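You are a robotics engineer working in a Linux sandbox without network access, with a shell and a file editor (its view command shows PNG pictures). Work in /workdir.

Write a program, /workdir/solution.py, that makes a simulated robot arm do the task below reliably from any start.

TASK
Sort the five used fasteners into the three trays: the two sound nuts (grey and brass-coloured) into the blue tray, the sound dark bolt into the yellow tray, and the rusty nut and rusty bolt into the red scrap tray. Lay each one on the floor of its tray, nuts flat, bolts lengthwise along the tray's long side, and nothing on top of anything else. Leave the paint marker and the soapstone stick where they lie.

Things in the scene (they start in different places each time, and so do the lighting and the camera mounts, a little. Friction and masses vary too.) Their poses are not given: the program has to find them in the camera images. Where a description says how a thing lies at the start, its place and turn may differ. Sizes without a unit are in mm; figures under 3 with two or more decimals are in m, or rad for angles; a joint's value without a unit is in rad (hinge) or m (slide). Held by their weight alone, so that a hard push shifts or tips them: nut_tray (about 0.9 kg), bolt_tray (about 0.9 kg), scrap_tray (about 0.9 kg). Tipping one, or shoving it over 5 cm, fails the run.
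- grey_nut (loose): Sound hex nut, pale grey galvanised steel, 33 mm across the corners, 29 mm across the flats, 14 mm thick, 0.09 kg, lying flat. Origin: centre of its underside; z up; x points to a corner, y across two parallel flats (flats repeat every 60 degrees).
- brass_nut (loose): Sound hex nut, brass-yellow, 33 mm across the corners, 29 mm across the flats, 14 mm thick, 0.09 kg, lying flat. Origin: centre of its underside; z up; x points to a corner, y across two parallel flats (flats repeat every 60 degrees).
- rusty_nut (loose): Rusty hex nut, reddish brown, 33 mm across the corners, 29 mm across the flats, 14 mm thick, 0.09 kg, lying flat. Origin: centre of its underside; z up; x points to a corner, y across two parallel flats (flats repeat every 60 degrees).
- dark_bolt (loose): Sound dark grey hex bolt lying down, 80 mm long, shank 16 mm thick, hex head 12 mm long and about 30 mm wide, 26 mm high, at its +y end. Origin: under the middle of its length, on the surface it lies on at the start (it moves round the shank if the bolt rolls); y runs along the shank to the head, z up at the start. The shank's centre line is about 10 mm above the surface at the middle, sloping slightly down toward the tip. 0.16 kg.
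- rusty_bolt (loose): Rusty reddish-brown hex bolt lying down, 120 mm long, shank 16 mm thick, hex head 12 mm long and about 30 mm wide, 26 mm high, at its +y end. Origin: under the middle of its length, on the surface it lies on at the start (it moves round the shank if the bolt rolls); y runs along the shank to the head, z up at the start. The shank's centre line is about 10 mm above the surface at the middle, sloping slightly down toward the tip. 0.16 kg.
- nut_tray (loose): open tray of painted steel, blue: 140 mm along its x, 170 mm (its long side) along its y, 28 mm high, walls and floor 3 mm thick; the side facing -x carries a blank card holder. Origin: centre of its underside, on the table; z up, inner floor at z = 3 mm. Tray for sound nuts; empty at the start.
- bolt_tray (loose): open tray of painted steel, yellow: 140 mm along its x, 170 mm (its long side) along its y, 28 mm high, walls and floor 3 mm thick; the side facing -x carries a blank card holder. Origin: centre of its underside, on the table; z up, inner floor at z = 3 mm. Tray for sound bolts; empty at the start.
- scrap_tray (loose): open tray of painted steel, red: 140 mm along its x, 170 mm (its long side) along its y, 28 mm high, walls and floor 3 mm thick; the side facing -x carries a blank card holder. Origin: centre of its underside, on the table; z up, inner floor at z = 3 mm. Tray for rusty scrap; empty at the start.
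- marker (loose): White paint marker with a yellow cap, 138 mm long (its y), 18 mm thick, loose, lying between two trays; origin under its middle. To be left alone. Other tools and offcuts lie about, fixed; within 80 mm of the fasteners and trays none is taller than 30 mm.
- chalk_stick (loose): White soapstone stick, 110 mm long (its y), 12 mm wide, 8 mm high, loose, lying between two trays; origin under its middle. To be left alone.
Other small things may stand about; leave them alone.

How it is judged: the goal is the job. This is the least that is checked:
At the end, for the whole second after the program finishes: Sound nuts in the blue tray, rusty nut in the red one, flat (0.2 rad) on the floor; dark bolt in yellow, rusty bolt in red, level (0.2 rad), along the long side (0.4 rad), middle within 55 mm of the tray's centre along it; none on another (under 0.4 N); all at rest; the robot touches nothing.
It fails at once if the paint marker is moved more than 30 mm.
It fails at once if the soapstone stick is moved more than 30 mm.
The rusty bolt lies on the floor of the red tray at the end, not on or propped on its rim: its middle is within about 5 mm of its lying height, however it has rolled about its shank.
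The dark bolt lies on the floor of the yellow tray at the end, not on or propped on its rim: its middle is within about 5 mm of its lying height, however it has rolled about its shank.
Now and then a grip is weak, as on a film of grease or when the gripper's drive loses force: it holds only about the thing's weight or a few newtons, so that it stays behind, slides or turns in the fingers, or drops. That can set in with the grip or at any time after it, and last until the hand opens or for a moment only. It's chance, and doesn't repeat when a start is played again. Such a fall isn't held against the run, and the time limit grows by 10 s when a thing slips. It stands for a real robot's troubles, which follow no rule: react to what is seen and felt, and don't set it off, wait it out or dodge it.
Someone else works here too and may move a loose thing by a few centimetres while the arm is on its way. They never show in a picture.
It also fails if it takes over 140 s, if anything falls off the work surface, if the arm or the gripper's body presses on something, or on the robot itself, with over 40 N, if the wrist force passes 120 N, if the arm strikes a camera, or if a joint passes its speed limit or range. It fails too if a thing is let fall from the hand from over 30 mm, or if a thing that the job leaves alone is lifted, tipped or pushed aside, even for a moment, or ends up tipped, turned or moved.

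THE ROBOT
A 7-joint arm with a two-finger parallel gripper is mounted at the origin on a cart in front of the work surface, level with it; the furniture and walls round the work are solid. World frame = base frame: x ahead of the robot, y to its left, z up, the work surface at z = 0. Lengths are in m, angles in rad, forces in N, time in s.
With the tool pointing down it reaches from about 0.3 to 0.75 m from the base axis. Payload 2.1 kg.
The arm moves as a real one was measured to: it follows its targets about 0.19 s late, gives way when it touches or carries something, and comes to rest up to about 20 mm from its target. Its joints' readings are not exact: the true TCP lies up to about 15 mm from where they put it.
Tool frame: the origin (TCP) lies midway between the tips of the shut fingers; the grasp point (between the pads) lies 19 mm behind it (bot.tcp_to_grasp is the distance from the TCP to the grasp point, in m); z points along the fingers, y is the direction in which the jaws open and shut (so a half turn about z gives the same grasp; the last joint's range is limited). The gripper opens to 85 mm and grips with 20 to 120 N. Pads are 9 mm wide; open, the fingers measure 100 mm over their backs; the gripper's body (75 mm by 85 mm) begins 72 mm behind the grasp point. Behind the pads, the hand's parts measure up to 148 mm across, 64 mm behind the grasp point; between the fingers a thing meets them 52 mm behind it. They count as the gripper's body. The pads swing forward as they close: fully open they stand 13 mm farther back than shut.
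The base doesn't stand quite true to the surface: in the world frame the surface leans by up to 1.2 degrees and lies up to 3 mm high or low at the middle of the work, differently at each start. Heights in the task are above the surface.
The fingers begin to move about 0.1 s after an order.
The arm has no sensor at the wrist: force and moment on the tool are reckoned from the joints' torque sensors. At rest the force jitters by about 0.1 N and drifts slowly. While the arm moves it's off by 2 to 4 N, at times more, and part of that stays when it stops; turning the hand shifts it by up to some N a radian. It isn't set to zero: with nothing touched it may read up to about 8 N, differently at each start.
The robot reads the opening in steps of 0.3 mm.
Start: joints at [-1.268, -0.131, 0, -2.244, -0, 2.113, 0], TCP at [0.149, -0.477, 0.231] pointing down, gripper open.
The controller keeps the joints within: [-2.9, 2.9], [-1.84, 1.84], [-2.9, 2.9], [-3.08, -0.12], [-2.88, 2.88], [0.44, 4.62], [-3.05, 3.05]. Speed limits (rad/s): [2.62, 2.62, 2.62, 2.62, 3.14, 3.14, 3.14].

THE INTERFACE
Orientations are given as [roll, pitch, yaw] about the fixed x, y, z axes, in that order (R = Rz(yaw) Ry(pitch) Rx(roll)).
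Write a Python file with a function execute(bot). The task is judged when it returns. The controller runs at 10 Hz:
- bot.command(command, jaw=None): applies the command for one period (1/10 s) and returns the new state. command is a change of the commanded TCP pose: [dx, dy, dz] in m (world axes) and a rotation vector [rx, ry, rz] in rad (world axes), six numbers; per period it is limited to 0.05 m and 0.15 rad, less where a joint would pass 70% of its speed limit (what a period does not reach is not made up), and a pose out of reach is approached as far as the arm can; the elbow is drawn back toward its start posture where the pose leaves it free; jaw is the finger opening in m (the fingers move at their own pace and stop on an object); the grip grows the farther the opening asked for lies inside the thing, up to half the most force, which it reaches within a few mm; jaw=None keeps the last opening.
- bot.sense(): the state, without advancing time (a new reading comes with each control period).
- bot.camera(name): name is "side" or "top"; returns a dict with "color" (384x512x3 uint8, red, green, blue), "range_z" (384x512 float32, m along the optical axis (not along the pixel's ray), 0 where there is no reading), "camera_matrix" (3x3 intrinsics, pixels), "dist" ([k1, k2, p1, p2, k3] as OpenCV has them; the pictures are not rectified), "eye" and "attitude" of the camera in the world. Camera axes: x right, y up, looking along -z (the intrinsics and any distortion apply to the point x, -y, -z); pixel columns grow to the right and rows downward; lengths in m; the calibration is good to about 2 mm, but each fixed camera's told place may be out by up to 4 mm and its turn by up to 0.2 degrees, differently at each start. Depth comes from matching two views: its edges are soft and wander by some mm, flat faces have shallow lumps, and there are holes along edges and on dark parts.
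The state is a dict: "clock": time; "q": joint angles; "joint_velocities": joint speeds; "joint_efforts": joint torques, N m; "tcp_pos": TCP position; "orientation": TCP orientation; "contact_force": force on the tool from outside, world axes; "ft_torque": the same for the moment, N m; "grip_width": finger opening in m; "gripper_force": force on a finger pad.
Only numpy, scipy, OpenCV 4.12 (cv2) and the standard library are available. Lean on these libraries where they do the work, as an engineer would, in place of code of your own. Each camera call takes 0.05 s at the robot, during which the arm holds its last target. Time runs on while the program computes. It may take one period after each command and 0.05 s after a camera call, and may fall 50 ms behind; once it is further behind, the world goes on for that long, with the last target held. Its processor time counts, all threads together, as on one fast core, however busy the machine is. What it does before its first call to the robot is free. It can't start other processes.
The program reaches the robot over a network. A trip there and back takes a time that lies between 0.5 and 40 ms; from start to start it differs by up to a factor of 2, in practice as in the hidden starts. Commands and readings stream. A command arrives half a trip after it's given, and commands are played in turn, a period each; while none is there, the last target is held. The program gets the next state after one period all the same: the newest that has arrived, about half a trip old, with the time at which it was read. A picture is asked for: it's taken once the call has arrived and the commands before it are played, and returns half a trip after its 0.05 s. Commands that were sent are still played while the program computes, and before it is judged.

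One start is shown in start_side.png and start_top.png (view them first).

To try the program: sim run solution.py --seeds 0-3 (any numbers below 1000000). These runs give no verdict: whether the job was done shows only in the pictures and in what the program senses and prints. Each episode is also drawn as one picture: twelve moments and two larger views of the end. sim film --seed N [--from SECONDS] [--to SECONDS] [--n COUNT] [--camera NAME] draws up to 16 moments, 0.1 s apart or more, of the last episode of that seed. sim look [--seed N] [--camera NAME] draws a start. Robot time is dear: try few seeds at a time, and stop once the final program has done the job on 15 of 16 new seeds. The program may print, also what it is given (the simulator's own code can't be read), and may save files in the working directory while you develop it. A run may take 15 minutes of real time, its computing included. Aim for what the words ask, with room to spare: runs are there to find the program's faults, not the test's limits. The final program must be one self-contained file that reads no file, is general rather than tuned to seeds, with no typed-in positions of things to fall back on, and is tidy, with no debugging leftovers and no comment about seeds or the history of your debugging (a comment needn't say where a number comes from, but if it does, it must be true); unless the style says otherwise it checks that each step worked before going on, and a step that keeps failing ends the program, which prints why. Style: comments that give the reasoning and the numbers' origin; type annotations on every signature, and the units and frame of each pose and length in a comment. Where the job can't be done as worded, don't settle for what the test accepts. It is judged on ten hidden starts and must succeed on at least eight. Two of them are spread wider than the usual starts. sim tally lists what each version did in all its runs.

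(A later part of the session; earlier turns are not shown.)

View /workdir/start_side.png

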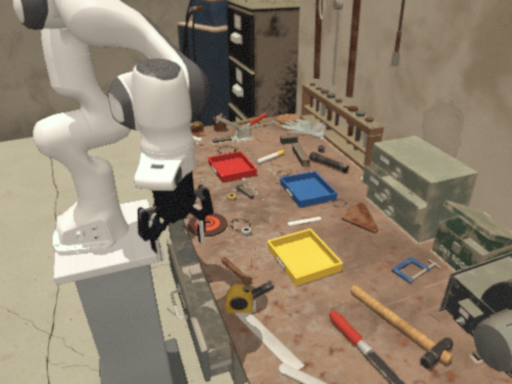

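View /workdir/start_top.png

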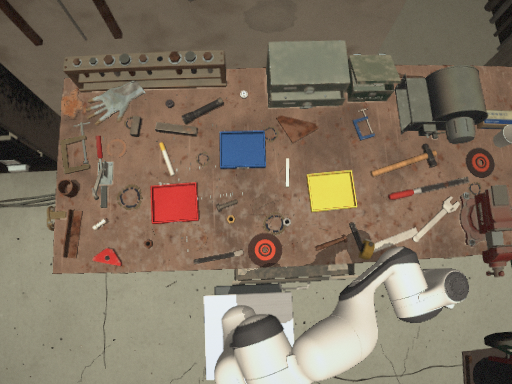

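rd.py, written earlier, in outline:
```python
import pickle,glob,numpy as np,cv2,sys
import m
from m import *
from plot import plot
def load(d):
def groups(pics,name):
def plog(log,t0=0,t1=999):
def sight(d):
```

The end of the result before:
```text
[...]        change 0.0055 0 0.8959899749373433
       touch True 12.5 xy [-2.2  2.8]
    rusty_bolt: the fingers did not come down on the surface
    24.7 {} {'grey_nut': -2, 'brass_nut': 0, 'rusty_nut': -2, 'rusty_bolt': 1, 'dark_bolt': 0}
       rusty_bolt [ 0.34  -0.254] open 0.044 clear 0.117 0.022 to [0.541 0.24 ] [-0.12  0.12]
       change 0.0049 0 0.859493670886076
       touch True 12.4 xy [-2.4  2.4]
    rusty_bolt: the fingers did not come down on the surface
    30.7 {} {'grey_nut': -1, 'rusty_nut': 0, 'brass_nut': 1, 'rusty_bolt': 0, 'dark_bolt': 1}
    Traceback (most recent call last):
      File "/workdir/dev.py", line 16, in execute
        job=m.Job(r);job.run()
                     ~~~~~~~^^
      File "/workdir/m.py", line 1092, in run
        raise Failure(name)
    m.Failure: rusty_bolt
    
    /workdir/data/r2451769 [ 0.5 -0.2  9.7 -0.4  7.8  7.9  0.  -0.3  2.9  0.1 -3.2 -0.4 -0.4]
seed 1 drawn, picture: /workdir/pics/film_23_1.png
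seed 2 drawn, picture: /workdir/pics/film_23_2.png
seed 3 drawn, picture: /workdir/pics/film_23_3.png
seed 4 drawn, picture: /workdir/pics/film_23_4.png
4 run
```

```bash
cd /workdir; python3 - <<'E'
from rd import *
for d in('r2463350','r2468232','r2467400'):errs('data/'+d)
log=load('data/r2467400')[0]
cmd=np.cumsum([l[0][:3] for l in log],0)+log[0][2]['tcp_pos']
for (t0,t1) in((21.5,26.5),(77.5,80.5)):
  for c,l in zip(cmd,log):
    s=l[2]
    if t0<s['clock']<t1:print(round(s['clock'],1),(c*1e3).round(1),(s['tcp_pos']*1e3).round(1),s['orientation'][:2],s['contact_force'].round(1),round(s['grip_width']*1e3,1),round(s['gripper_force'],1),s['q'][[1,3,5]])
  print()
E
```

```text
rusty_bolt in tool at pick [4.1 0.3] at place [5.5 0.7] yaws -0.29 -1.69 turn 0.03
dark_bolt in tool at pick [4.7 0.2] at place [ 5.5 -0.8] yaws -1.44 -1.64 turn 0.01
rusty_nut in tool at pick [-5.9  2.4] at place [-6.9 -2. ] yaws 0.21 -0.11 turn 0.0
grey_nut in tool at pick [-2.1  0.1] at place [-1.2 -0.5] yaws 0.62 1.71 turn 0.0
brass_nut in tool at pick [-3.5 -0.8] at place [-0.3 -0.6] yaws 0.39 1.71 turn -0.03
rusty_bolt in tool at pick [-12.9  -2.4] at place [-11.8  -0.5] yaws 0.56 1.69 turn -0.01
dark_bolt in tool at pick [ 6.4 -4.3] at place [3.8 0.9] yaws 0.52 1.63 turn -0.12
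rusty_nut in tool at pick [-5.8 -2.4] at place [-6.4  0.8] yaws 0.5 0.11 turn -0.02
grey_nut in tool at pick [-4.1 -2.7] at place [ 0.3 -0.8] yaws 0.24 1.65 turn 0.01
brass_nut in tool at pick [-5.   2.6] at place [-2.6 -1.2] yaws 0.37 1.65 turn 0.02
rusty_bolt in tool at pick [-7.8 -2.8] at place [-8.9  0.4] yaws 1.77 1.45 turn 0.04
dark_bolt in tool at pick [-11.9  -2.2] at place [-9.5  0.9] yaws -0.53 -1.49 turn 0.06
rusty_nut in tool at pick [-5.4 -0.2] at place [-6.5 -1.4] yaws 0.67 -0.12 turn -0.04
grey_nut in tool at pick [-5.4  1.5] at place [-4.7 -0. ] yaws 0.11 1.52 turn 0.05
brass_nut in tool at pick [-0.9  4.8] at place [ 0.  -0.8] yaws -1.49 -1.62 turn 0.14
21.5 [519.5 190.   73.3] [509.4 191.1  76. ] [ 3.129 -0.013] [-0.2 -1.5  0.8] 44.1 0.0 [ 0.232 -2.253  2.484]
21.6 [520.1 189.5  73.1] [509.9 189.5  73.7] [ 3.13  -0.011] [-1.  -1.6  0.7] 44.1 0.0 [ 0.236 -2.253  2.488]
21.9 [520.3 189.9  64.1] [511.5 187.4  72.7] [3.128 0.   ] [-0.5 -0.7  1.4] 44.1 0.0 [ 0.238 -2.251  2.489]
22.0 [520.3 190.2  54.1] [512.1 187.7  72.1] [3.126 0.002] [-0.7 -0.9  0.7] 44.1 0.0 [ 0.239 -2.25   2.493]
22.1 [520.4 189.8  44.2] [513.3 187.9  68.1] [3.123 0.004] [-1.2 -1.3  0.7] 44.1 0.0 [ 0.248 -2.25   2.505]
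22.2 [520.2 189.5  34.2] [513.9 188.2  60. ] [3.122 0.005] [-0.4 -1.7  2.2] 44.1 0.0 [ 0.266 -2.251  2.523]
22.3 [519.9 189.4  24.2] [514.  188.1  49.3] [3.123 0.005] [ 0.9 -0.7  1.4] 44.1 0.0 [ 0.289 -2.25   2.545]
22.4 [519.7 189.4  18. ] [513.6 187.8  37.8] [3.125 0.006] [-1.1 -0.7  1. ] 44.1 0.0 [ 0.313 -2.25   2.568]
22.5 [519.7 189.4  14.2] [512.9 187.5  27.1] [3.127 0.006] [-0.7 -2.8  1.2] 44.1 0.0 [ 0.336 -2.251  2.589]
22.6 [519.9 189.6  11.2] [512.1 187.4  18.7] [3.129 0.005] [-0.9 -1.9 -0.2] 44.1 0.0 [ 0.354 -2.251  2.605]
22.7 [520.3 189.7   8.2] [511.7 187.4  13.5] [3.13  0.006] [-0.7 -1.5  1.4] 44.1 0.0 [ 0.365 -2.25   2.616]
22.8 [520.7 189.7   5.3] [511.7 187.4  10.6] [3.129 0.007] [-0.  -0.7  0.6] 44.1 0.0 [ 0.371 -2.25   2.623]
22.9 [521.  189.8   2.3] [512.1 187.4   8.6] [3.127 0.009] [-0.  -1.3  1.3] 44.1 0.0 [ 0.375 -2.25   2.629]
23.0 [521.1 189.9  -0.7] [512.4 187.3   6.6] [3.126 0.01 ] [ 0.4 -1.8  1.3] 44.1 0.0 [ 0.379 -2.25   2.635]
23.1 [521.3 190.   -3.7] [512.6 187.2   4.2] [3.125 0.012] [ 0.2 -1.6  1.1] 44.1 0.0 [ 0.384 -2.25   2.642]
23.2 [521.5 190.2  -6.7] [512.7 186.9   1.3] [3.125 0.013] [-0.4 -0.2  0.8] 44.1 0.0 [ 0.391 -2.25   2.648]
23.3 [521.7 190.4  -9.7] [513.2 187.   -0.7] [3.123 0.014] [-5.4 -2.6  6.5] 44.1 2.5 [ 0.396 -2.249  2.654]
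23.4 [521.4 190.6   2.8] [513.3 187.   -0.8] [3.123 0.016] [-4.  -2.8 10. ] 44.1 4.7 [ 0.396 -2.248  2.654]
23.5 [521.4 190.6   2.8] [513.5 187.   -0.6] [3.123 0.017] [-3.8 -2.6  4.9] 44.1 2.3 [ 0.395 -2.248  2.653]
23.6 [521.4 190.6   2.8] [513.8 187.   -0.5] [3.122 0.018] [-0.2 -1.3 -0.2] 44.1 0.0 [ 0.395 -2.248  2.654]
23.7 [521.2 191.    2.6] [515.4 186.9   0.4] [3.12  0.019] [-1.  -0.6  0.3] 44.1 0.0 [ 0.395 -2.245  2.653]
23.8 [521.2 191.    2.6] [516.6 186.9   1. ] [3.118 0.02 ] [-1.8 -0.9  0.4] 34.3 0.0 [ 0.395 -2.243  2.653]
23.9 [521.2 191.    2.6] [516.9 187.2   1.7] [3.117 0.019] [-7.6 -2.9  7.9] 19.3 4.4 [ 0.394 -2.242  2.652]
24.0 [521.2 191.    2.6] [517.1 187.3   2.2] [3.117 0.019] [-1.3 -1.2  0.9] 12.1 58.1 [ 0.393 -2.242  2.651]
24.1 [521.2 191.    2.6] [517.1 187.3   2.1] [3.117 0.02 ] [-2.1 -1.7  3.1] 12.1 59.0 [ 0.393 -2.242  2.651]
24.2 [521.1 191.    5.3] [517.4 187.4   2.2] [3.117 0.02 ] [-2.1 -1.2 -0.9] 14.2 19.1 [ 0.393 -2.241  2.651]
24.3 [521.  191.   13.1] [517.3 187.4   2. ] [3.117 0.02 ] [-2.2 -1.   0.9] 15.5 5.2 [ 0.393 -2.241  2.651]
24.4 [520.8 191.1  24.7] [517.6 187.7   2.3] [3.117 0.019] [-2.  -0.9 -0.3] 15.5 4.5 [ 0.393 -2.24   2.651]
24.5 [520.6 191.2  38.4] [519.1 188.7   4.5] [3.113 0.017] [-0.7 -2.3 -1.8] 15.5 4.4 [ 0.39  -2.239  2.651]
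24.6 [520.3 191.2  52.1] [521.  189.7  11.1] [3.108 0.016] [-0.5 -1.4 -1.7] 15.5 4.0 [ 0.377 -2.237  2.641]
24.7 [520.1 191.2  63.7] [522.5 190.1  23. ] [3.107 0.017] [-1.6 -2.  -1.5] 3.1 0.0 [ 0.353 -2.235  2.617]
24.8 [519.4 190.8  71.2] [524.3 190.6  38.3] [3.104 0.018] [-0.2 -0.8 -2.6] 0.0 0.0 [ 0.321 -2.233  2.587]
24.9 [519.3 190.6  76.4] [525.1 190.6  52.9] [3.101 0.019] [-1.1 -1.3 -0.6] 0.0 0.0 [ 0.29  -2.233  2.558]
25.0 [519.8 188.4  76.8] [525.3 190.5  64.3] [3.098 0.02 ] [-0.8 -0.3 -0.8] 0.0 0.0 [ 0.266 -2.233  2.536]
25.1 [521.4 182.   77.8] [525.4 190.2  71.1] [3.097 0.021] [-1.2 -0.8 -0.1] 0.0 0.0 [ 0.251 -2.233  2.523]
25.2 [523.8 171.5  79.5] [526.  188.2  73.4] [3.097 0.021] [-1.3 -0.1 -0.2] 0.0 0.0 [ 0.246 -2.233  2.519]
25.3 [526.8 157.   81.9] [527.5 182.9  73.3] [3.098 0.021] [-0.4  0.5 -0.2] 0.0 0.0 [ 0.246 -2.233  2.518]
25.4 [530.1 138.5  84.9] [530.2 173.5  73.1] [3.099 0.022] [-2.1  0.8 -0.4] 0.0 0.0 [ 0.245 -2.233  2.517]
25.5 [533.1 116.2  88.5] [533.8 160.1  73.9] [3.099 0.022] [-1.8 -0.2 -1. ] 0.0 0.0 [ 0.242 -2.235  2.515]
25.6 [535.3  90.3  92.6] [537.8 141.9  76.1] [3.099 0.022] [-0.4 -1.  -0.3] 0.0 0.0 [ 0.235 -2.238  2.511]
25.7 [536.3  61.   97.2] [541.8 118.9  79.5] [3.099 0.022] [ 0.2 -0.8  0.5] 0.0 0.0 [ 0.225 -2.243  2.506]
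25.8 [535.4  28.7 102.1] [545.   91.6  83.9] [3.098 0.021] [-0.5  0.8  0.2] 0.0 0.0 [ 0.211 -2.249  2.5  ]
25.9 [532.2  -6.  107.5] [546.7  60.9  88.8] [3.098 0.02 ] [-0.5  0.7 -0.7] 0.0 0.0 [ 0.195 -2.257  2.492]
26.0 [526.3 -42.7 113.1] [546.4  27.3  93.9] [3.098 0.019] [-1.8  0.4 -1.6] 0.0 0.0 [ 0.178 -2.266  2.484]
26.1 [517.2 -80.8 119. ] [543.6  -8.8  99.4] [3.098 0.018] [ 0.5  1.2 -0.4] 0.0 0.0 [ 0.159 -2.276  2.475]
26.2 [ 504.7 -119.5  125.1] [537.7 -46.9 105.1] [3.098 0.017] [-0.5 -0.7  0.3] 0.0 0.0 [ 0.139 -2.286  2.464]
26.3 [ 488.7 -158.2  131.4] [528.6 -86.5 111.2] [3.099 0.015] [-0.6 -0.6 -1.5] 0.0 0.0 [ 0.118 -2.297  2.453]
26.4 [ 469.1 -196.   137.8] [ 515.9 -126.7  117.4] [3.1   0.014] [ 0.4 -0.1 -0.4] 0.0 0.0 [ 0.095 -2.308  2.441]
26.5 [ 446.2 -232.4  144.2] [ 499.3 -166.9  123.9] [3.101 0.011] [-1.2  0.  -1.2] 0.0 0.0 [ 0.072 -2.319  2.427]

77.6 [431.7 107.8  77.8] [427.9 108.7  84.6] [-3.137 -0.02 ] [-2.1 -1.1  0.6] 52.9 0.0 [-0.065 -2.605  2.567]
77.8 [431.2 108.   64. ] [427.4 106.7  78.1] [-3.133 -0.015] [-0.5 -0.2 -0. ] 52.9 0.0 [-0.046 -2.606  2.58 ]
77.9 [431.4 109.   54. ] [428.2 106.2  76.8] [-3.137 -0.017] [-1.8  0.2  1.3] 52.9 0.0 [-0.041 -2.607  2.587]
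78.0 [431.2 109.7  44. ] [429.1 105.8  71.3] [ 3.139 -0.022] [0.5 0.2 0.8] 52.9 0.0 [-0.025 -2.61   2.609]
78.1 [430.7 110.4  34. ] [428.6 106.4  61.7] [ 3.135 -0.023] [-1.1  0.2  2.2] 52.9 0.0 [ 0.002 -2.614  2.638]
78.2 [430.7 110.9  24. ] [427.6 107.3  50.6] [ 3.135 -0.021] [-0.5 -0.8  0.2] 52.9 0.0 [ 0.034 -2.616  2.667]
78.3 [431.2 111.2  17.1] [426.8 108.   39.4] [ 3.136 -0.018] [-0.   0.1  2.1] 52.9 0.0 [ 0.068 -2.617  2.695]
78.4 [431.6 111.4  13.1] [425.7 108.2  28.9] [ 3.138 -0.015] [-0.1  0.2  0.3] 52.9 0.0 [ 0.099 -2.616  2.722]
78.5 [432.3 111.7  10. ] [424.5 108.3  20.1] [ 3.14  -0.012] [-0.2 -0.   0.1] 52.9 0.0 [ 0.124 -2.617  2.743]
78.6 [433.3 112.    7. ] [423.7 108.4  14.2] [ 3.141 -0.01 ] [-0.7  0.2  0.1] 52.9 0.0 [ 0.142 -2.616  2.758]
78.7 [434.4 112.2   4. ] [424.1 108.7  10.6] [ 3.141 -0.01 ] [-2.1 -0.3  1. ] 52.9 0.0 [ 0.154 -2.614  2.767]
78.8 [435.2 112.3   1. ] [425.4 109.2   8.4] [ 3.14  -0.012] [-2.6  0.5  0.2] 52.9 0.0 [ 0.162 -2.61   2.773]
78.9 [435.5 112.3  -1.9] [426.7 109.5   6.3] [ 3.139 -0.014] [-2.1  0.1  0.6] 52.9 0.0 [ 0.17  -2.607  2.78 ]
79.0 [435.7 112.3  -4.9] [427.6 109.8   3.8] [ 3.138 -0.015] [-1.4  0.2  2. ] 52.9 0.0 [ 0.179 -2.604  2.787]
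79.1 [435.8 112.2  -7.9] [428.1 109.9   1. ] [ 3.138 -0.016] [-1.   0.3  1.7] 52.9 0.0 [ 0.188 -2.602  2.795]
79.2 [435.9 112.2 -10.9] [428.3 109.8  -2.1] [ 3.138 -0.016] [-0.7  1.   1.9] 52.9 0.0 [ 0.198 -2.6    2.803]
79.3 [436.  112.2 -13.9] [428.3 109.7  -5.2] [ 3.138 -0.015] [-0.6  0.6  2.9] 52.9 0.4 [ 0.207 -2.598  2.811]
79.4 [436.1 112.2 -16.9] [428.6 109.8  -5.4] [ 3.136 -0.016] [-7.2  1.  15.4] 52.9 6.9 [ 0.207 -2.598  2.812]
79.5 [435.8 112.2  -0.5] [428.5 109.8  -5.4] [ 3.134 -0.017] [-7.4  0.1 17.3] 52.9 7.8 [ 0.207 -2.598  2.812]
79.6 [435.8 112.2  -0.5] [428.7 110.   -5.1] [ 3.133 -0.017] [-3.7 -0.1  5.1] 52.9 1.9 [ 0.206 -2.598  2.812]
79.7 [435.8 112.2  -0.4] [429.8 110.2  -4.6] [ 3.133 -0.019] [-0.1  0.5  0.8] 52.9 0.0 [ 0.206 -2.596  2.812]
79.8 [435.2 112.   -0.8] [431.4 110.1  -3.9] [ 3.132 -0.022] [-0.6  0.1  0.2] 52.9 0.0 [ 0.206 -2.594  2.812]
79.9 [435.2 112.   -0.8] [432.1 110.   -3.7] [ 3.132 -0.023] [-4.1 -0.9 12.1] 43.3 6.7 [ 0.206 -2.593  2.812]
80.0 [435.2 112.   -0.8] [433.5 111.2  -1.9] [ 3.133 -0.027] [-3.7  3.6  6.4] 28.4 9.1 [ 0.202 -2.592  2.812]
80.1 [435.2 112.   -0.7] [433.7 111.9  -1.2] [ 3.133 -0.028] [-1.9  0.1 -1.9] 25.5 59.4 [ 0.201 -2.592  2.812]
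80.2 [435.2 112.   -0.7] [433.7 111.8  -1.4] [ 3.132 -0.028] [-2.   0.9  2.6] 25.5 61.2 [ 0.201 -2.592  2.812]
80.3 [435.2 112.    2.1] [433.6 111.9  -1.4] [ 3.132 -0.027] [-2.8  0.3  3.7] 25.5 61.8 [ 0.2   -2.592  2.812]
80.4 [435.1 112.1  10.2] [433.7 111.9  -1.3] [ 3.133 -0.027] [-2.5  0.3  1.9] 25.5 60.9 [ 0.2   -2.592  2.812]
```

```bash
cd /workdir; cat > ch.py <<'E'
from rd import *
def stat(b,n,xy,radius):
    old,new=b.cloud(),n.cloud()
    high=(np.maximum(old[...,2],new[...,2])>.042).astype('u1');us=cv2.dilate(high,np.ones((7,7),'u1'))==0
    near=(np.linalg.norm(old[...,:2]-xy,axis=-1)<radius)
    d=(n.depth-b.depth)*us;d=d-us*blur(d,6)/np.maximum(blur(us,6),1e-3);d=blur(d,1.3)/np.maximum(b.depth,.5)**2
    h=np.linalg.norm(blur((hue(n.color)-hue(b.color))*us[...,None],1.0),axis=-1)
    u,v=b.project(np.r_[xy,0.01]).astype(int);sl=np.s_[v-22:v+22,u-36:u+36]
    g=lambda a,s:cv2.applyColorMap((np.abs(a*near)[sl]/s*255).clip(0,255).astype('u1'),cv2.COLORMAP_TURBO)
    im=np.vstack([b.color[sl][...,::-1].astype('u1'),n.color[sl][...,::-1].astype('u1'),g(d,.008),g(h,.2)])
    k=lambda a:np.sort(np.abs(a[near]))[-4]
    return (k(d)*1e3,k(h),k(d*h)*1e3),im
R={'null pick':[],'null place':[],'gone':[]};I={k:[] for k in R}
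for d in sys.argv[1:]:
    log,ev,si,to,pics=load('data/'+d);T=groups(pics,'top');F=find_bench(T[0]);S=groups(pics,'side');ks=list(S);sv=[k for k in ks if k in T]
    plans=[e for e in ev if e[0]=='plan']
    for j,p in enumerate(plans):
        b=View(S[sv[j]],F);mid=[k for k in ks if sv[j]<k<sv[j+1]];rad=.045+BOLT_LENGTH.get(p[1].name,.04)/4
        jobs=[('null pick',mid[0],p[1].xy,rad)]
        if len(mid)>1:jobs+=[('null place',mid[1],p[3].xy,.12),('gone',sv[j+1],p[1].xy,rad)]
        for t,k,xy,r in jobs:
            s,im=stat(b,View(S[k],F),xy,r);R[t].append(s);I[t].append((s[2],im))
for t in R:print(t);print(np.array(R[t]).T.round(2))
cv2.imwrite('pics/t.png',cv2.resize(np.vstack([np.hstack([x[1] for x in sorted(I[t],key=lambda x:x[0]*(1 if t=='gone' else -1))[:9]]) for t in I]),None,fx=3,fy=3,interpolation=0))
E
python3 ch.py r2436529 r2463350 r2468232 r2467400 r2451769
```

View /workdir/pics/t.png

```text
null pick
[[2.86 2.79 2.34 1.97 1.59 2.38 3.15 1.81 2.5  1.57 1.57 1.84 2.33 1.9  2.87 2.95 1.86 3.41 2.23 2.43 4.16 1.55 2.06 1.2  3.5  4.23 3.44]
 [0.03 0.03 0.09 0.03 0.05 0.04 0.04 0.06 0.04 0.04 0.03 0.02 0.03 0.02 0.03 0.02 0.02 0.06 0.05 0.04 0.03 0.04 0.04 0.18 0.03 0.04 0.04]
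 [0.05 0.03 0.08 0.04 0.04 0.06 0.04 0.06 0.04 0.04 0.05 0.03 0.03 0.03 0.02 0.02 0.02 0.1  0.07 0.05 0.06 0.03 0.06 0.08 0.06 0.07 0.06]]
null place
[[2.96 1.92 2.18 3.21 2.96 3.65 2.15 4.01 4.89 4.06 4.71 1.62 1.82 4.6  4.35 4.06 2.25 4.56 2.49 1.99]
 [0.11 0.19 0.11 0.14 0.12 0.15 0.26 0.16 0.12 0.07 0.14 0.04 0.1  0.07 0.07 0.14 0.16 0.21 0.13 0.14]
 [0.15 0.24 0.13 0.12 0.17 0.41 0.44 0.28 0.21 0.2  0.67 0.05 0.03 0.13 0.18 0.35 0.22 0.96 0.12 0.21]]
gone
[[12.27 13.79 11.59  7.08 10.25 11.71 14.48  7.88  6.42  8.32  8.58 18.57  8.38  9.3   6.94  7.18 18.61  8.44  7.36  7.85]
 [ 0.18  0.09  0.19  0.18  0.31  0.29  0.13  0.25  0.15  0.3   0.22  0.13  0.22  0.2   0.29  0.22  0.1   0.17  0.18  0.31]
 [ 1.47  0.81  1.61  1.25  2.97  1.99  1.73  1.58  0.95  2.19  1.61  2.15  1.65  1.76  1.92  1.39  1.51  1.32  1.24  2.12]]
```

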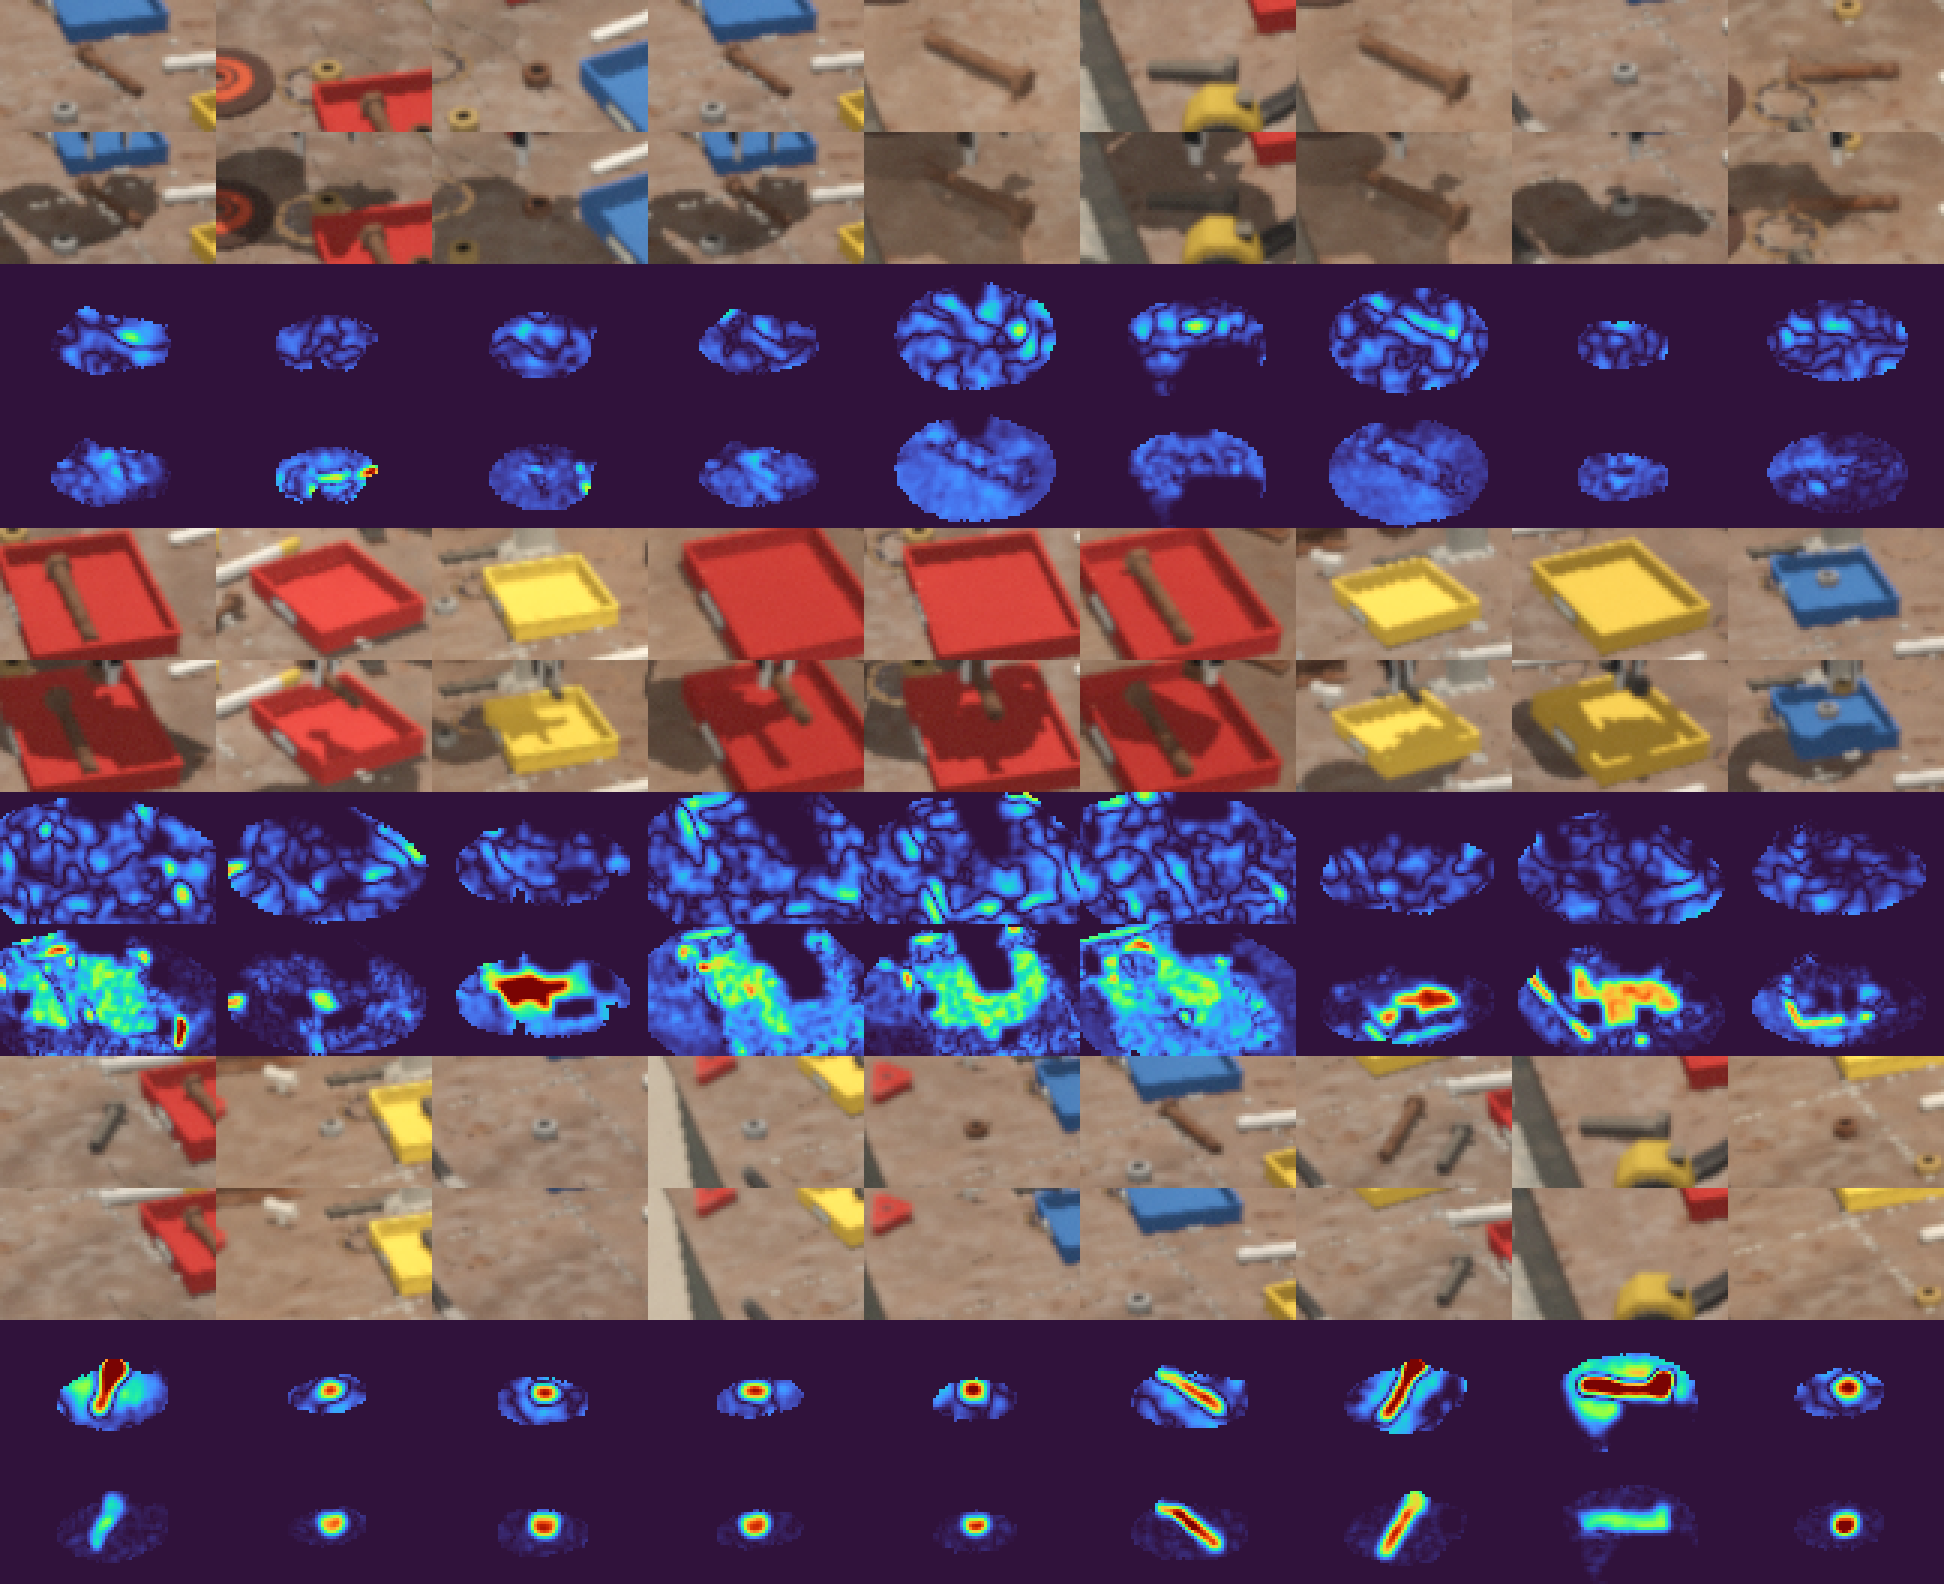

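```bash
cd /workdir; ls; sim tally; sed -n '/= Motion =/,$p' m.py
```

```text
base.py
cap.py
ch.py
cov.py
data
dev.py
draw.py
exp1.py
exp2.py
grab.py
hx.py
kin.py
m.py
o2.py
ortho.py
pics
plot.py
rd.py
start_side.png
start_top.png
tc.py
tp.py
v1.py
v2.py
version 1, grab.py: 12 runs, on seeds 0-11; peak wrist force 0 N, highest fall 0 mm, largest shift of a thing to be left alone 0 mm
version 2, exp1.py: 1 runs, on seeds 0; peak wrist force 2 N, highest fall 0 mm, largest shift of a thing to be left alone 0 mm
version 3, exp1.py: 1 runs, on seeds 0; peak wrist force 2 N, highest fall 0 mm, largest shift of a thing to be left alone 0 mm
version 4, exp2.py: 3 runs, on seeds 1-3; peak wrist force 32 N, highest fall 6 mm, largest shift of a thing to be left alone 183 mm
version 5, dev.py: 6 runs, on seeds 0-4; peak wrist force 18 N, highest fall 0 mm, largest shift of a thing to be left alone 0 mm
The program as it stands hasn't run.
# ======================================== Motion ========================================

PERIOD = 0.1  # s, the controller's
OPEN = 0.085  # m, the widest opening


def tip_setback(opening: float) -> float:
    """How far (m) the fingertips stand behind the TCP: 13 mm when open, on an arc to 0 when shut."""
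    return 0.013 * (opening / OPEN) ** 2.5


@dataclass(frozen=True)
class Pose:
    """A pose of the TCP. The hand points down, is turned by `yaw`, and then leaned."""
    position: Array  # m
    yaw: float  # rad, heading of the tool's x; not wrapped, so it also tells the wrist's turn
    lean: tuple[float, float] = (0.0, 0.0)  # rad, a level rotation vector

    def orientation(self) -> Rotation:
        return Rotation.from_rotvec([*self.lean, 0.0]) * Rotation.from_euler("xyz", [np.pi, 0, self.yaw])

    def at(self, z: float) -> Pose:
        """The same pose at height z (m)."""
        return Pose(at_height(self.position[:2], z), self.yaw, self.lean)


def swing(start: Array, end: Array, share: Any, bulge: Array) -> Array:
    """Points (m) along a way that swings round the base; its middle is shifted by `bulge` (m)."""
    share = np.asarray(share)[..., None]
    radius = (1 - share) * np.linalg.norm(start) + share * np.linalg.norm(end)
    heading = (1 - share) * bearing(start) + share * bearing(end)
    return radius * unit(heading[..., 0]) + 4 * share * (1 - share) * bulge


def wrist_yaw(yaw: float, xy: Array, near: float) -> float:
    """The yaw (rad) or its half turn nearest to `near` that the last joint allows at xy (m)."""
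    # The last joint stands at about bearing - yaw; 2.4 rad keeps it well inside its 3.05.
    straight = bearing(xy) + wrap(yaw - bearing(xy), np.pi)
    options = [y for y in (straight - np.pi, straight, straight + np.pi) if abs(y - bearing(xy)) < 2.4]
    return min(options, key=lambda y: abs(y - near))


class Slipped(Exception):
    """What was held has left the fingers."""


class Arm:
    """Moves the hand to poses in the bench frame, closing the loop on the calibrated readings."""

    def __init__(self, bot: Any, hand_eye: HandEye) -> None:
        self.bot, self.hand_eye = bot, hand_eye
        self.state = bot.sense()
        position, orientation = hand_eye.pose(self.state["q"])
        self.goal = Pose(position, orientation.as_euler("xyz")[2])
        # The last four targets sent (m, base frame), oldest first.
        self.sent = [(self.state["tcp_pos"], Rotation.from_euler("xyz", self.state["orientation"]))] * 4
        # How far the arm stays short of its target through friction and load (m, rad; base frame).
        self.shortfall = np.zeros(6)
        self.jaw: Optional[float] = None  # m, the opening asked for
        self.held_width: Optional[float] = None  # m, set while something is held

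    @property
    def position(self) -> Array:
        """The TCP as it is now, m."""
        return self.hand_eye.pose(self.state["q"])[0]

    @property
    def width(self) -> float:
        """The opening as it is now, m."""
        return self.state["grip_width"]

    def step(self, goal: Pose, learn: Any = 0.0) -> None:
        """Aim at `goal` for one period. `learn` is the share of the shortfall taken in, per axis."""
        position, orientation = self.hand_eye.pose(self.state["q"])
        to_base = Rotation.from_euler("xyz", self.state["orientation"]) * orientation.inv()
        target = (self.state["tcp_pos"] + to_base.apply(goal.position - position) + self.shortfall[:3],
                  Rotation.from_rotvec(self.shortfall[3:]) * to_base * goal.orientation())
        last = self.sent[-1]
        change = np.r_[target[0] - last[0], (target[1] * last[1].inv()).as_rotvec()]
        self.state = self.bot.command(change, self.jaw)
        self.sent, self.goal = self.sent[1:] + [target], goal
        # A reading answers to the target of about 2.3 periods before (measured on slow ramps).
        reached = Rotation.from_euler("xyz", self.state["orientation"])
        short = sum(weight * np.r_[p - self.state["tcp_pos"], (r * reached.inv()).as_rotvec()]
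                    for weight, (p, r) in zip((0.3, 0.7), self.sent))
        self.shortfall += learn * (short - self.shortfall)
        if self.held_width is not None and self.width < self.held_width - 0.007:
            self.held_width = None
            raise Slipped

    def wait(self, periods: int, learn: Any = 0.0) -> None:
        """Hold the goal."""
        for _ in range(periods):
            self.step(self.goal, learn)

    def joint_demand(self, goal: Pose) -> float:
        """The fastest joint's speed for a step to `goal`; 1 is 55% of its limit (70% is clipped)."""
        change = np.r_[goal.position - self.goal.position,
                       (goal.orientation() * self.goal.orientation().inv()).as_rotvec()]
        joints = self.state["q"] + 0.25 * self.state["joint_velocities"]  # the target's, past the lag
        steps = np.linalg.pinv(jacobian(joints)) @ change
        return float(np.max(np.abs(steps) / (0.55 * JOINT_SPEEDS * PERIOD)))

    def move(self, goal: Pose, speed: float = 0.5, bulge: Array = np.zeros(2)) -> None:
        """Go to `goal` through free space, at up to `speed` (m/s), easing in and out."""
        start = self.goal
        a, b = start.position[:2], goal.position[:2]
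        way = swing(a, b, np.linspace(0, 1, 12), bulge)
        length = np.hypot(np.linalg.norm(np.diff(way, axis=0), axis=1).sum(),
                          goal.position[2] - start.position[2])
        twist = goal.yaw - start.yaw
        lean = np.subtract(goal.lean, start.lean)
        # The controller drops what it clips, so the peak rates stay under its 0.5 m/s and 1.5 rad/s.
        seconds = np.pi / 2 * max(length / (0.92 * speed), np.linalg.norm([*lean, twist]) / 1.35)
        stride = 1 / (int(seconds / PERIOD) + 2)

        def on_the_way(progress: float) -> Pose:
            share = (1 - np.cos(np.pi * min(progress, 1))) / 2
            z = (1 - share) * start.position[2] + share * goal.position[2]
            return Pose(at_height(swing(a, b, share, bulge), z), start.yaw + share * twist,
                        tuple(start.lean + share * lean))

        force = self.state["contact_force"]
        progress = 0.0
        while progress < 1 - 1e-6:
            progress += stride / np.clip(self.joint_demand(on_the_way(progress + stride)), 1, 4)
            self.step(on_the_way(progress))
            # Turning the hand shifts the reading by up to about 12 N; 25 N is a collision.
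            if np.linalg.norm(self.state["contact_force"] - force) > 25:
                self.step(Pose(self.position + [0, 0, 0.01], self.goal.yaw, self.goal.lean))
                raise Failure(f"the hand ran into something at {self.position.round(3)}")

    def settle(self, tolerance: float, periods: int = 12) -> None:
        """Wait until the TCP is within `tolerance` (m) of the goal in xy and the hand stands true."""
        self.wait(2)  # the lag; until it has passed, the shortfall is no measure of friction
        for _ in range(periods):
            self.step(self.goal, 0.5)
            position, orientation = self.hand_eye.pose(self.state["q"])
            skew = (orientation * self.goal.orientation().inv()).magnitude()
            if np.linalg.norm((position - self.goal.position)[:2]) < tolerance and skew < 0.03:
                return

    def feel_down(self, slow_from: float, lowest: float, force: float = 5.0) -> bool:
        """Go straight down until the hand is held up by `force` (N) or the goal is at `lowest` (m).

        Below the height `slow_from` (m) it creeps. Returns whether it was held up.
        """
        learn = np.array([0.4, 0.4, 0.0, 0.3, 0.3, 0.3])  # in z a contact would pass for friction
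        readings = [self.state["contact_force"][2]] * 6
        while self.goal.position[2] > lowest:
            z = self.goal.position[2]
            # 0.1 m/s, easing to 0.03 m/s: the lag then adds only a few N to a touch.
            self.step(self.goal.at(z - np.clip(0.4 * (z - slow_from), 0.003, 0.010)), learn)
            readings.append(self.state["contact_force"][2])
            pads_touch = self.held_width is None and self.state["gripper_force"] > 1.0
            if pads_touch or readings[-1] - np.median(readings[:-2][-10:]) > force:
                return True
        return False

    def set_jaw(self, opening: float) -> None:
        """Order an opening (m) and wait until the fingers have stopped."""
        self.jaw = opening
        self.wait(2)  # they start 0.1 s late
        for _ in range(12):
            before = self.width
            self.wait(1)
            if abs(self.width - before) < 0.0005:
                return


# ======================================== Planning ========================================

FINGER_HALF = np.array([0.0055, 0.006])  # m, along the tool's x and y: a pad with the link behind it
CENTRE_OF_MASS = 0.008  # m from a bolt's middle toward its head, from the volumes of head and shank


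@dataclass
class Grasp:
    """Where the fingers go down."""
    xy: Array  # m, the TCP
    yaw: float  # rad, heading of the tool's x; the jaws move across it
    opening: float  # m
    clearance: float = 0.0  # m, from the fingers to the nearest other thing

    def fingers(self) -> Array:
        """Points (m) on the outlines of both fingers, and of the way they close along."""
        outer = self.opening / 2 + 2 * FINGER_HALF[1]
        local = [(x * FINGER_HALF[0], y * across) for x in (-1, 1) for y in (-1, 1)
                 for across in (outer, outer - FINGER_HALF[1], self.opening / 2)]
        return self.xy + np.array(local) @ turn(self.yaw).T


class Planner:
    """Chooses grasps, places and ways on one survey."""

    def __init__(self, survey: Survey) -> None:
        self.survey = survey
        self.to_white = distance_to(survey.white_things())  # m, to what must be left alone
        # Those get 4 mm more room than the fixed tools, since a mere brush moves them.
        self.to_things = np.minimum(distance_to(survey.raised_things()), self.to_white - 0.004)
        self.to_edge = distance_to(blur(survey.height, 2) < -0.015)  # m, to the bench's edge

    def clearance(self, xy: Array, ignore: str) -> float:
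        """Least distance (m) from points (m) to anything but the named fastener."""
        distances = [read_map(self.to_things, xy)]
        distances += [np.abs(tray.distance(xy) + TRAY_SHEET / 2) - TRAY_SHEET / 2
                      for tray in self.survey.trays.values()]
        distances += [other.distance(xy) for other in self.survey.fasteners.values() if other.name != ignore]
        return float(np.min(distances))

    def complaint(self, name: str) -> Optional[str]:
        """Why the named fastener is not yet as the job wants it, or None if it is."""
        fastener, tray = self.survey.fasteners.get(name), self.survey.trays[DESTINATION[name]]
        if fastener is None:
            return "is not to be seen"
        if tray.distance(fastener.xy) > 0:
            return "is not in its tray"
        if fastener.standing:
            return "stands on edge"
        outline = fastener.outline()
        if tray.distance(outline).max() > 0 or self.survey.lift(fastener) > 0.010:
            return "is propped up"
        if any(other.distance(outline).min() < 0 for other in self.survey.fasteners.values() if other is not fastener):
            return "lies on or under another"
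        # The task allows 0.4 rad and 55 mm; the rest is room for errors of sight.
        if fastener.is_bolt and (abs(wrap(fastener.heading - tray.yaw - np.pi / 2, np.pi)) > 0.27
                                 or abs(tray.local(fastener.xy)[1]) > 0.045):
            return "does not lie along its tray"
        return None

    def grasp(self, fastener: Fastener) -> Grasp:
        """The grasp with room for the fingers that is nearest to the ideal one."""
        options = []  # (grasp, how much clearance in m it is worth to do better than this)
        if fastener.is_bolt:
            # Held at its centre of mass, a bolt is least likely to turn in the fingers.
            half = BOLT_LENGTH[fastener.name] / 2
            for along in np.arange(-half + 0.012, half - HEAD_LENGTH - 0.009, 0.004):
                for spare in (0.028, 0.020, 0.014):
                    options.append((Grasp(fastener.xy + along * unit(fastener.heading), fastener.heading, SHANK + spare),
                                    0.3 * abs(along - CENTRE_OF_MASS) + 0.4 * (0.028 - spare)))
        else:
            # Across two flats; the pads turn a nut true from 10 degrees off.
            for corner in np.radians([0, 60, 120]):
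                for skew in np.radians([0, -10, 10]):
                    for spare in (0.024, 0.018, 0.012):
                        options.append((Grasp(fastener.xy, fastener.heading + corner + skew, NUT_FLATS + spare),
                                        0.02 * abs(skew) + 0.4 * (0.024 - spare)))
        for grasp, _ in options:
            grasp.clearance = self.clearance(grasp.fingers(), fastener.name)
        return max(options, key=lambda o: min(o[0].clearance, 0.010) + 0.02 * min(o[0].clearance, 0.04) - o[1])[0]

    def place(self, fastener: Fastener, grasp: Grasp, tray: Tray) -> Grasp:
        """Where to let go of a fastener held by `grasp`, so that it lies clear of all else."""
        along = float((grasp.xy - fastener.xy) @ unit(fastener.heading))  # m, the hold's offset
        opening = (SHANK if fastener.is_bolt else NUT_FLATS) + 0.014
        # Things that share a tray keep to their own sides of it (m, tray frame).
        side = -np.sign(tray.xy @ unit(tray.yaw))  # the long side nearer to the robot
        wanted = {"rusty_bolt": (0.026 * side, 0), "rusty_nut": (-0.028 * side, 0), "dark_bolt": (0, 0),
                  "grey_nut": (0, 0.036), "brass_nut": (0, -0.036)}[fastener.name]
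        if fastener.is_bolt:
            yaws = [wrist_yaw(tray.yaw + np.pi / 2, tray.xy, grasp.yaw)]
            lengthwise = [0.0]
        else:
            yaws = [wrist_yaw(tray.yaw + quarter, tray.xy, grasp.yaw) for quarter in (0, np.pi / 2)]
            lengthwise = [-0.05, -0.036, 0.0, 0.036, 0.05]
        options = []
        for local in np.array([(x, y) for x in np.arange(-0.039, 0.04, 0.013) for y in lengthwise]):
            for yaw in yaws:
                laid = Fastener(fastener.name, tray.xy + turn(tray.yaw) @ local, fastener.heading + yaw - grasp.yaw)
                place = Grasp(laid.xy + along * unit(laid.heading), yaw, opening)
                place.clearance = self.clearance(np.vstack([laid.outline(), place.fingers()]), fastener.name)
                stretch = max(np.linalg.norm(place.xy) - (REACH - 0.03), 0)
                options.append((min(place.clearance, 0.017) - 0.05 * np.linalg.norm(local - wanted)
                                - 0.4 * stretch - 0.001 * abs(yaw - grasp.yaw), place))
        return max(options, key=lambda option: option[0])[1]

    def carry_bulge(self, start: Array, end: Array) -> Array:
        """The bend (m) of the way from `start` to `end` (m) on which a drop does the least harm."""
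        def cost(bulge: Array) -> float:
            way = swing(start, end, np.linspace(0, 1, 30), bulge)
            steps = np.linalg.norm(np.diff(way, axis=0), axis=1)
            # A bolt reaches 70 mm from the fingers, and may roll a little on landing.
            risk = sum(np.clip(1 - read_map(layer, way[1:]) / 0.09, 0, 1) ** 2
                       for layer in (self.to_white, self.to_edge))
            radius = np.linalg.norm(way[1:], axis=1)
            return float(steps @ (1 + 20 * risk + 50 * ((radius > REACH - 0.02) | (radius < 0.33))))

        shifts = np.arange(-0.16, 0.17, 0.04)
        return min((np.array([x, y]) for x in shifts for y in shifts), key=cost)


# ======================================== The job ========================================

HOVER = 0.075  # m, TCP height for travel and looking: well over the 30 mm things in the way
TIME_LIMIT = 140.0  # s


def showing_pose(tray: Tray, eye: Array, side: float) -> Pose:
    """A pose in which a camera at `eye` (m) sees the pads in front of a tray's floor.

    The fingers point down and to the left (side +1) or to the right (side -1).
    """
    floor = at_height(tray.xy, 0.0)
    sight = (eye - floor) / np.linalg.norm(eye - floor)
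    # The hand leans sideways only; outward it would take the wrist near its singular pose.
    axis = side * unit(bearing(tray.xy))
    leans = [Rotation.from_rotvec([*(angle * axis), 0.0]) for angle in np.arange(0.2, 1.0, 0.02)]
    # 0.75 rad off the line of sight, the wrist does not hide the pads.
    lean = min(leans, key=lambda option: abs(option.apply([0, 0, 1]) @ sight - np.cos(0.75)))
    # With the tool's x toward the camera, or away from it, the pads show side by side.
    yaw = wrap(bearing(lean.inv().apply(sight)) - bearing(tray.xy) + np.pi / 2, np.pi) + bearing(tray.xy) - np.pi / 2
    return Pose(floor + 0.1 * sight + lean.apply([0, 0, -0.015]), yaw, tuple(lean.as_rotvec()[:2]))


class Retry(Exception):
    """This try did not work; survey again."""


class Job:
    """The whole task, from calibration to the last check."""

    def __init__(self, bot: Any) -> None:
        self.bot = bot
        shots = [bot.camera("top") for _ in range(4)]
        self.bench = find_bench(shots)
        self.survey = Survey(View(shots, self.bench))
        self.hand_eye = HandEye(self.bench, self.survey.view, bot.tcp_to_grasp)
        self.arm = Arm(bot, self.hand_eye)
        self.clutter: Optional[Array] = None  # map mask of what is no fastener
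        self.side_view: Optional[View] = None  # taken with the survey, to notice changes by

    def look(self, camera: str, count: int) -> View:
        """The mean of `count` pictures; each has about 4 mm of depth noise of its own."""
        return View([self.bot.camera(camera) for _ in range(count)], self.bench)

    def calibrate(self) -> None:
        """Show the shut pads to the top camera in front of each tray, from right to left."""
        arm, eye = self.arm, self.survey.view.eye
        arm.jaw = 0.0
        trays = sorted(self.survey.trays.values(), key=lambda tray: tray.xy[1])
        for tray in trays:
            arm.move(showing_pose(tray, eye, -1.0 if tray is trays[-1] else 1.0))
            arm.settle(0.01)
            arm.wait(3)
            view = self.look("top", 1)
            arm.wait(1)  # the reading that comes now is as old as the picture
            joints = arm.state["q"]
            paint = np.median(self.survey.color[window(tray.xy, 0.04)], (0, 1))
            pixel = find_pads(view, self.hand_eye.pad_pixel(joints), paint)
            if pixel is not None:
                self.hand_eye.sightings.append((joints, pixel))
        if len(self.hand_eye.sightings) < 2:
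            raise Failure("the top camera did not find the fingertips, so the hand cannot be calibrated")
        self.hand_eye.refit()

    def park(self, side: float) -> None:
        """Swing the arm beside its base (+1 left, -1 right), out of both cameras' way."""
        arm = self.arm
        if arm.goal.position[2] < HOVER - 0.001:
            arm.move(arm.goal.at(HOVER), 0.3)
        # On the right it has to go farther, to clear the side camera's view as well.
        heading = 1.3 if side > 0 else -1.5
        yaw = np.clip(arm.goal.yaw, heading - 1.3, heading + 1.3)
        arm.move(Pose(at_height(0.45 * unit(heading), 0.23), yaw))
        arm.wait(1)

    def take_survey(self) -> Planner:
        """Look at the bench with both cameras."""
        self.side_view = self.look("side", 2)
        self.survey = Survey(self.look("top", 4))
        if len(self.survey.trays) < 3:
            raise Failure(f"of the trays only these are to be seen: {list(self.survey.trays)}")
        self.survey.find_fasteners(self.clutter)
        if self.clutter is None and len(self.survey.fasteners) == len(DESTINATION):
            self.clutter = distance_to(self.survey.raised_things()) < 0.004
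        return Planner(self.survey)

    def has_changed(self, xy: Array, radius: float) -> bool:
        """Whether the side camera shows that something within `radius` of xy (m) has been moved."""
        before, now = self.side_view, self.look("side", 2)
        old, new = before.cloud(), now.cloud()
        # Leave out the arm and what it holds, with their soft edges. Holes count as high too.
        high = (np.maximum(old[..., 2], new[..., 2]) > 0.042).astype(np.uint8)
        usable = cv2.dilate(high, np.ones((7, 7), np.uint8)) == 0
        change = blur((now.depth - before.depth) * usable, 1.5)
        near = np.linalg.norm(old[..., :2] - xy, axis=-1) < radius
        if DEBUG: print('   change',np.abs(change[near]).max().round(4),(np.abs(change[near]) > 0.009).sum(),(usable&near).sum()/near.sum())
        # A nut stands about 20 mm out of the depth; the smoothed noise stays under 6 mm.
        return int((np.abs(change[near]) > 0.009).sum()) >= 4

    def pick(self, fastener: Fastener, grasp: Grasp) -> None:
        """Take hold of a fastener."""
        arm = self.arm
        arm.jaw = grasp.opening
        hover = Pose(at_height(grasp.xy, HOVER), grasp.yaw)
        arm.move(hover.at(HOVER + 0.01))
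        arm.goal = hover
        arm.settle(0.004)
        if self.has_changed(fastener.xy, 0.045 + BOLT_LENGTH.get(fastener.name, 0.04) / 4):
            raise Retry("it was moved while the arm was on its way")
        # Feel for the surface: that tells that the fingers are beside the thing and not on it.
        floor = self.survey.floor_height(grasp.xy) - tip_setback(grasp.opening)  # m, TCP at the touch
        touched = arm.feel_down(floor + 0.012, floor - 0.03)
        height = arm.position[2]
        if DEBUG: print('   touch',touched,round((height-floor)*1e3,1),'xy',((arm.position[:2]-grasp.xy)*1e3).round(1))
        if not touched or height > floor + 0.008:
            raise Retry("the fingers did not come down on the surface")
        if height < floor + 0.005 or not self.hand_eye.touches:
            self.hand_eye.touches.append((arm.state["q"], floor))
        # Back off by what the pads swing forward as they shut, and 1 mm more.
        arm.goal = arm.goal.at(height + tip_setback(grasp.opening) + 0.001)
        arm.settle(0.0015, 7)  # the joints' friction reverses, which shifts the hand by some mm
        arm.set_jaw(0.0)
        low, high = (SHANK, SHANK) if fastener.is_bolt else (NUT_FLATS, NUT_CORNERS)
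        if DEBUG: print('   grip',round(arm.width*1e3,1),round(arm.state['gripper_force'],1),'z',round((arm.position[2]-height)*1e3,1),'xy',((arm.position[:2]-grasp.xy)*1e3).round(1))
        if not low - 0.007 < arm.width < high + 0.001:
            opening, arm.jaw = arm.width, grasp.opening
            arm.set_jaw(grasp.opening)
            raise Retry(f"the fingers stopped at {1000 * opening:.0f} mm")
        arm.held_width = arm.width

    def put_down(self, place: Grasp, floor: float) -> None:
        """Lower what is held until it rests on the floor at height `floor` (m), and let go."""
        arm = self.arm
        touched = arm.feel_down(floor + 0.012, floor - 0.03)
        height = arm.position[2]
        if DEBUG: print('   laid',touched,round((height-floor)*1e3,1),'xy',((arm.position[:2]-place.xy)*1e3).round(1))
        arm.goal = arm.goal.at(height)
        arm.held_width = None
        if DEBUG: EVENTS.append(('release',arm.state))
        arm.set_jaw(place.opening)

    def transfer(self, fastener: Fastener, planner: Planner) -> None:
        """Move one fastener to its tray."""
        arm, tray = self.arm, self.survey.trays[DESTINATION[fastener.name]]
        grasp = planner.grasp(fastener)
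        grasp.yaw = wrist_yaw(grasp.yaw, grasp.xy, bearing(grasp.xy))
        place = planner.place(fastener, grasp, tray)
        bulge = planner.carry_bulge(grasp.xy, place.xy)
        if DEBUG: print('  ',fastener.name,fastener.xy,'open',round(grasp.opening,3),'clear',round(grasp.clearance,3),round(place.clearance,3),'to',place.xy,bulge);EVENTS.append(('plan',fastener,grasp,place))
        self.pick(fastener, grasp)
        if DEBUG: EVENTS.append(('grip',arm.state))
        arm.move(arm.goal.at(HOVER), 0.2)
        arm.move(Pose(at_height(place.xy, HOVER), place.yaw), 0.35, bulge)
        arm.settle(0.005)
        self.has_changed(tray.xy,0.12)
        self.put_down(place, TRAY_SHEET)

    def run(self) -> None:
        """Do the job; raises Failure if it cannot be done."""
        self.calibrate()
        self.park(+1)
        tries = dict.fromkeys(DESTINATION, 0)
        while True:
            planner = self.take_survey()
            complaints = {name: planner.complaint(name) for name in DESTINATION}
            todo = [name for name in DESTINATION if complaints[name] and name in self.survey.fasteners]
            if DEBUG: print(round(self.arm.state['clock'],1),{k:v for k,v in complaints.items() if v!='is not in its tray'},{n:round(self.survey.lift(f)*1e3) for n,f in self.survey.fasteners.items()});EVENTS.append(('survey',self.survey.fasteners,self.survey.trays,self.hand_eye.errors.copy()))
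            if not todo:
                return
            name = todo[0]
            tries[name] += 1
            if tries[name] > 3:
                raise Failure(name)
            try:
                self.transfer(self.survey.fasteners[name], planner)
            except Slipped:
                print(f"{name}: slipped from the fingers")
            except Retry as reason:
                print(f"{name}: {reason}")
            self.hand_eye.refit()
            following = self.survey.fasteners[todo[min(1, len(todo) - 1)]]
            self.park(np.sign(bearing(self.arm.goal.position) + bearing(following.xy) + 0.2))

EVENTS=[]
def execute(bot: Any) -> None:
    """Sort the fasteners; print why if that cannot be done."""
    try:
        Job(bot).run()
    except Failure as reason:
        print(f"Stopped: {reason}")
```

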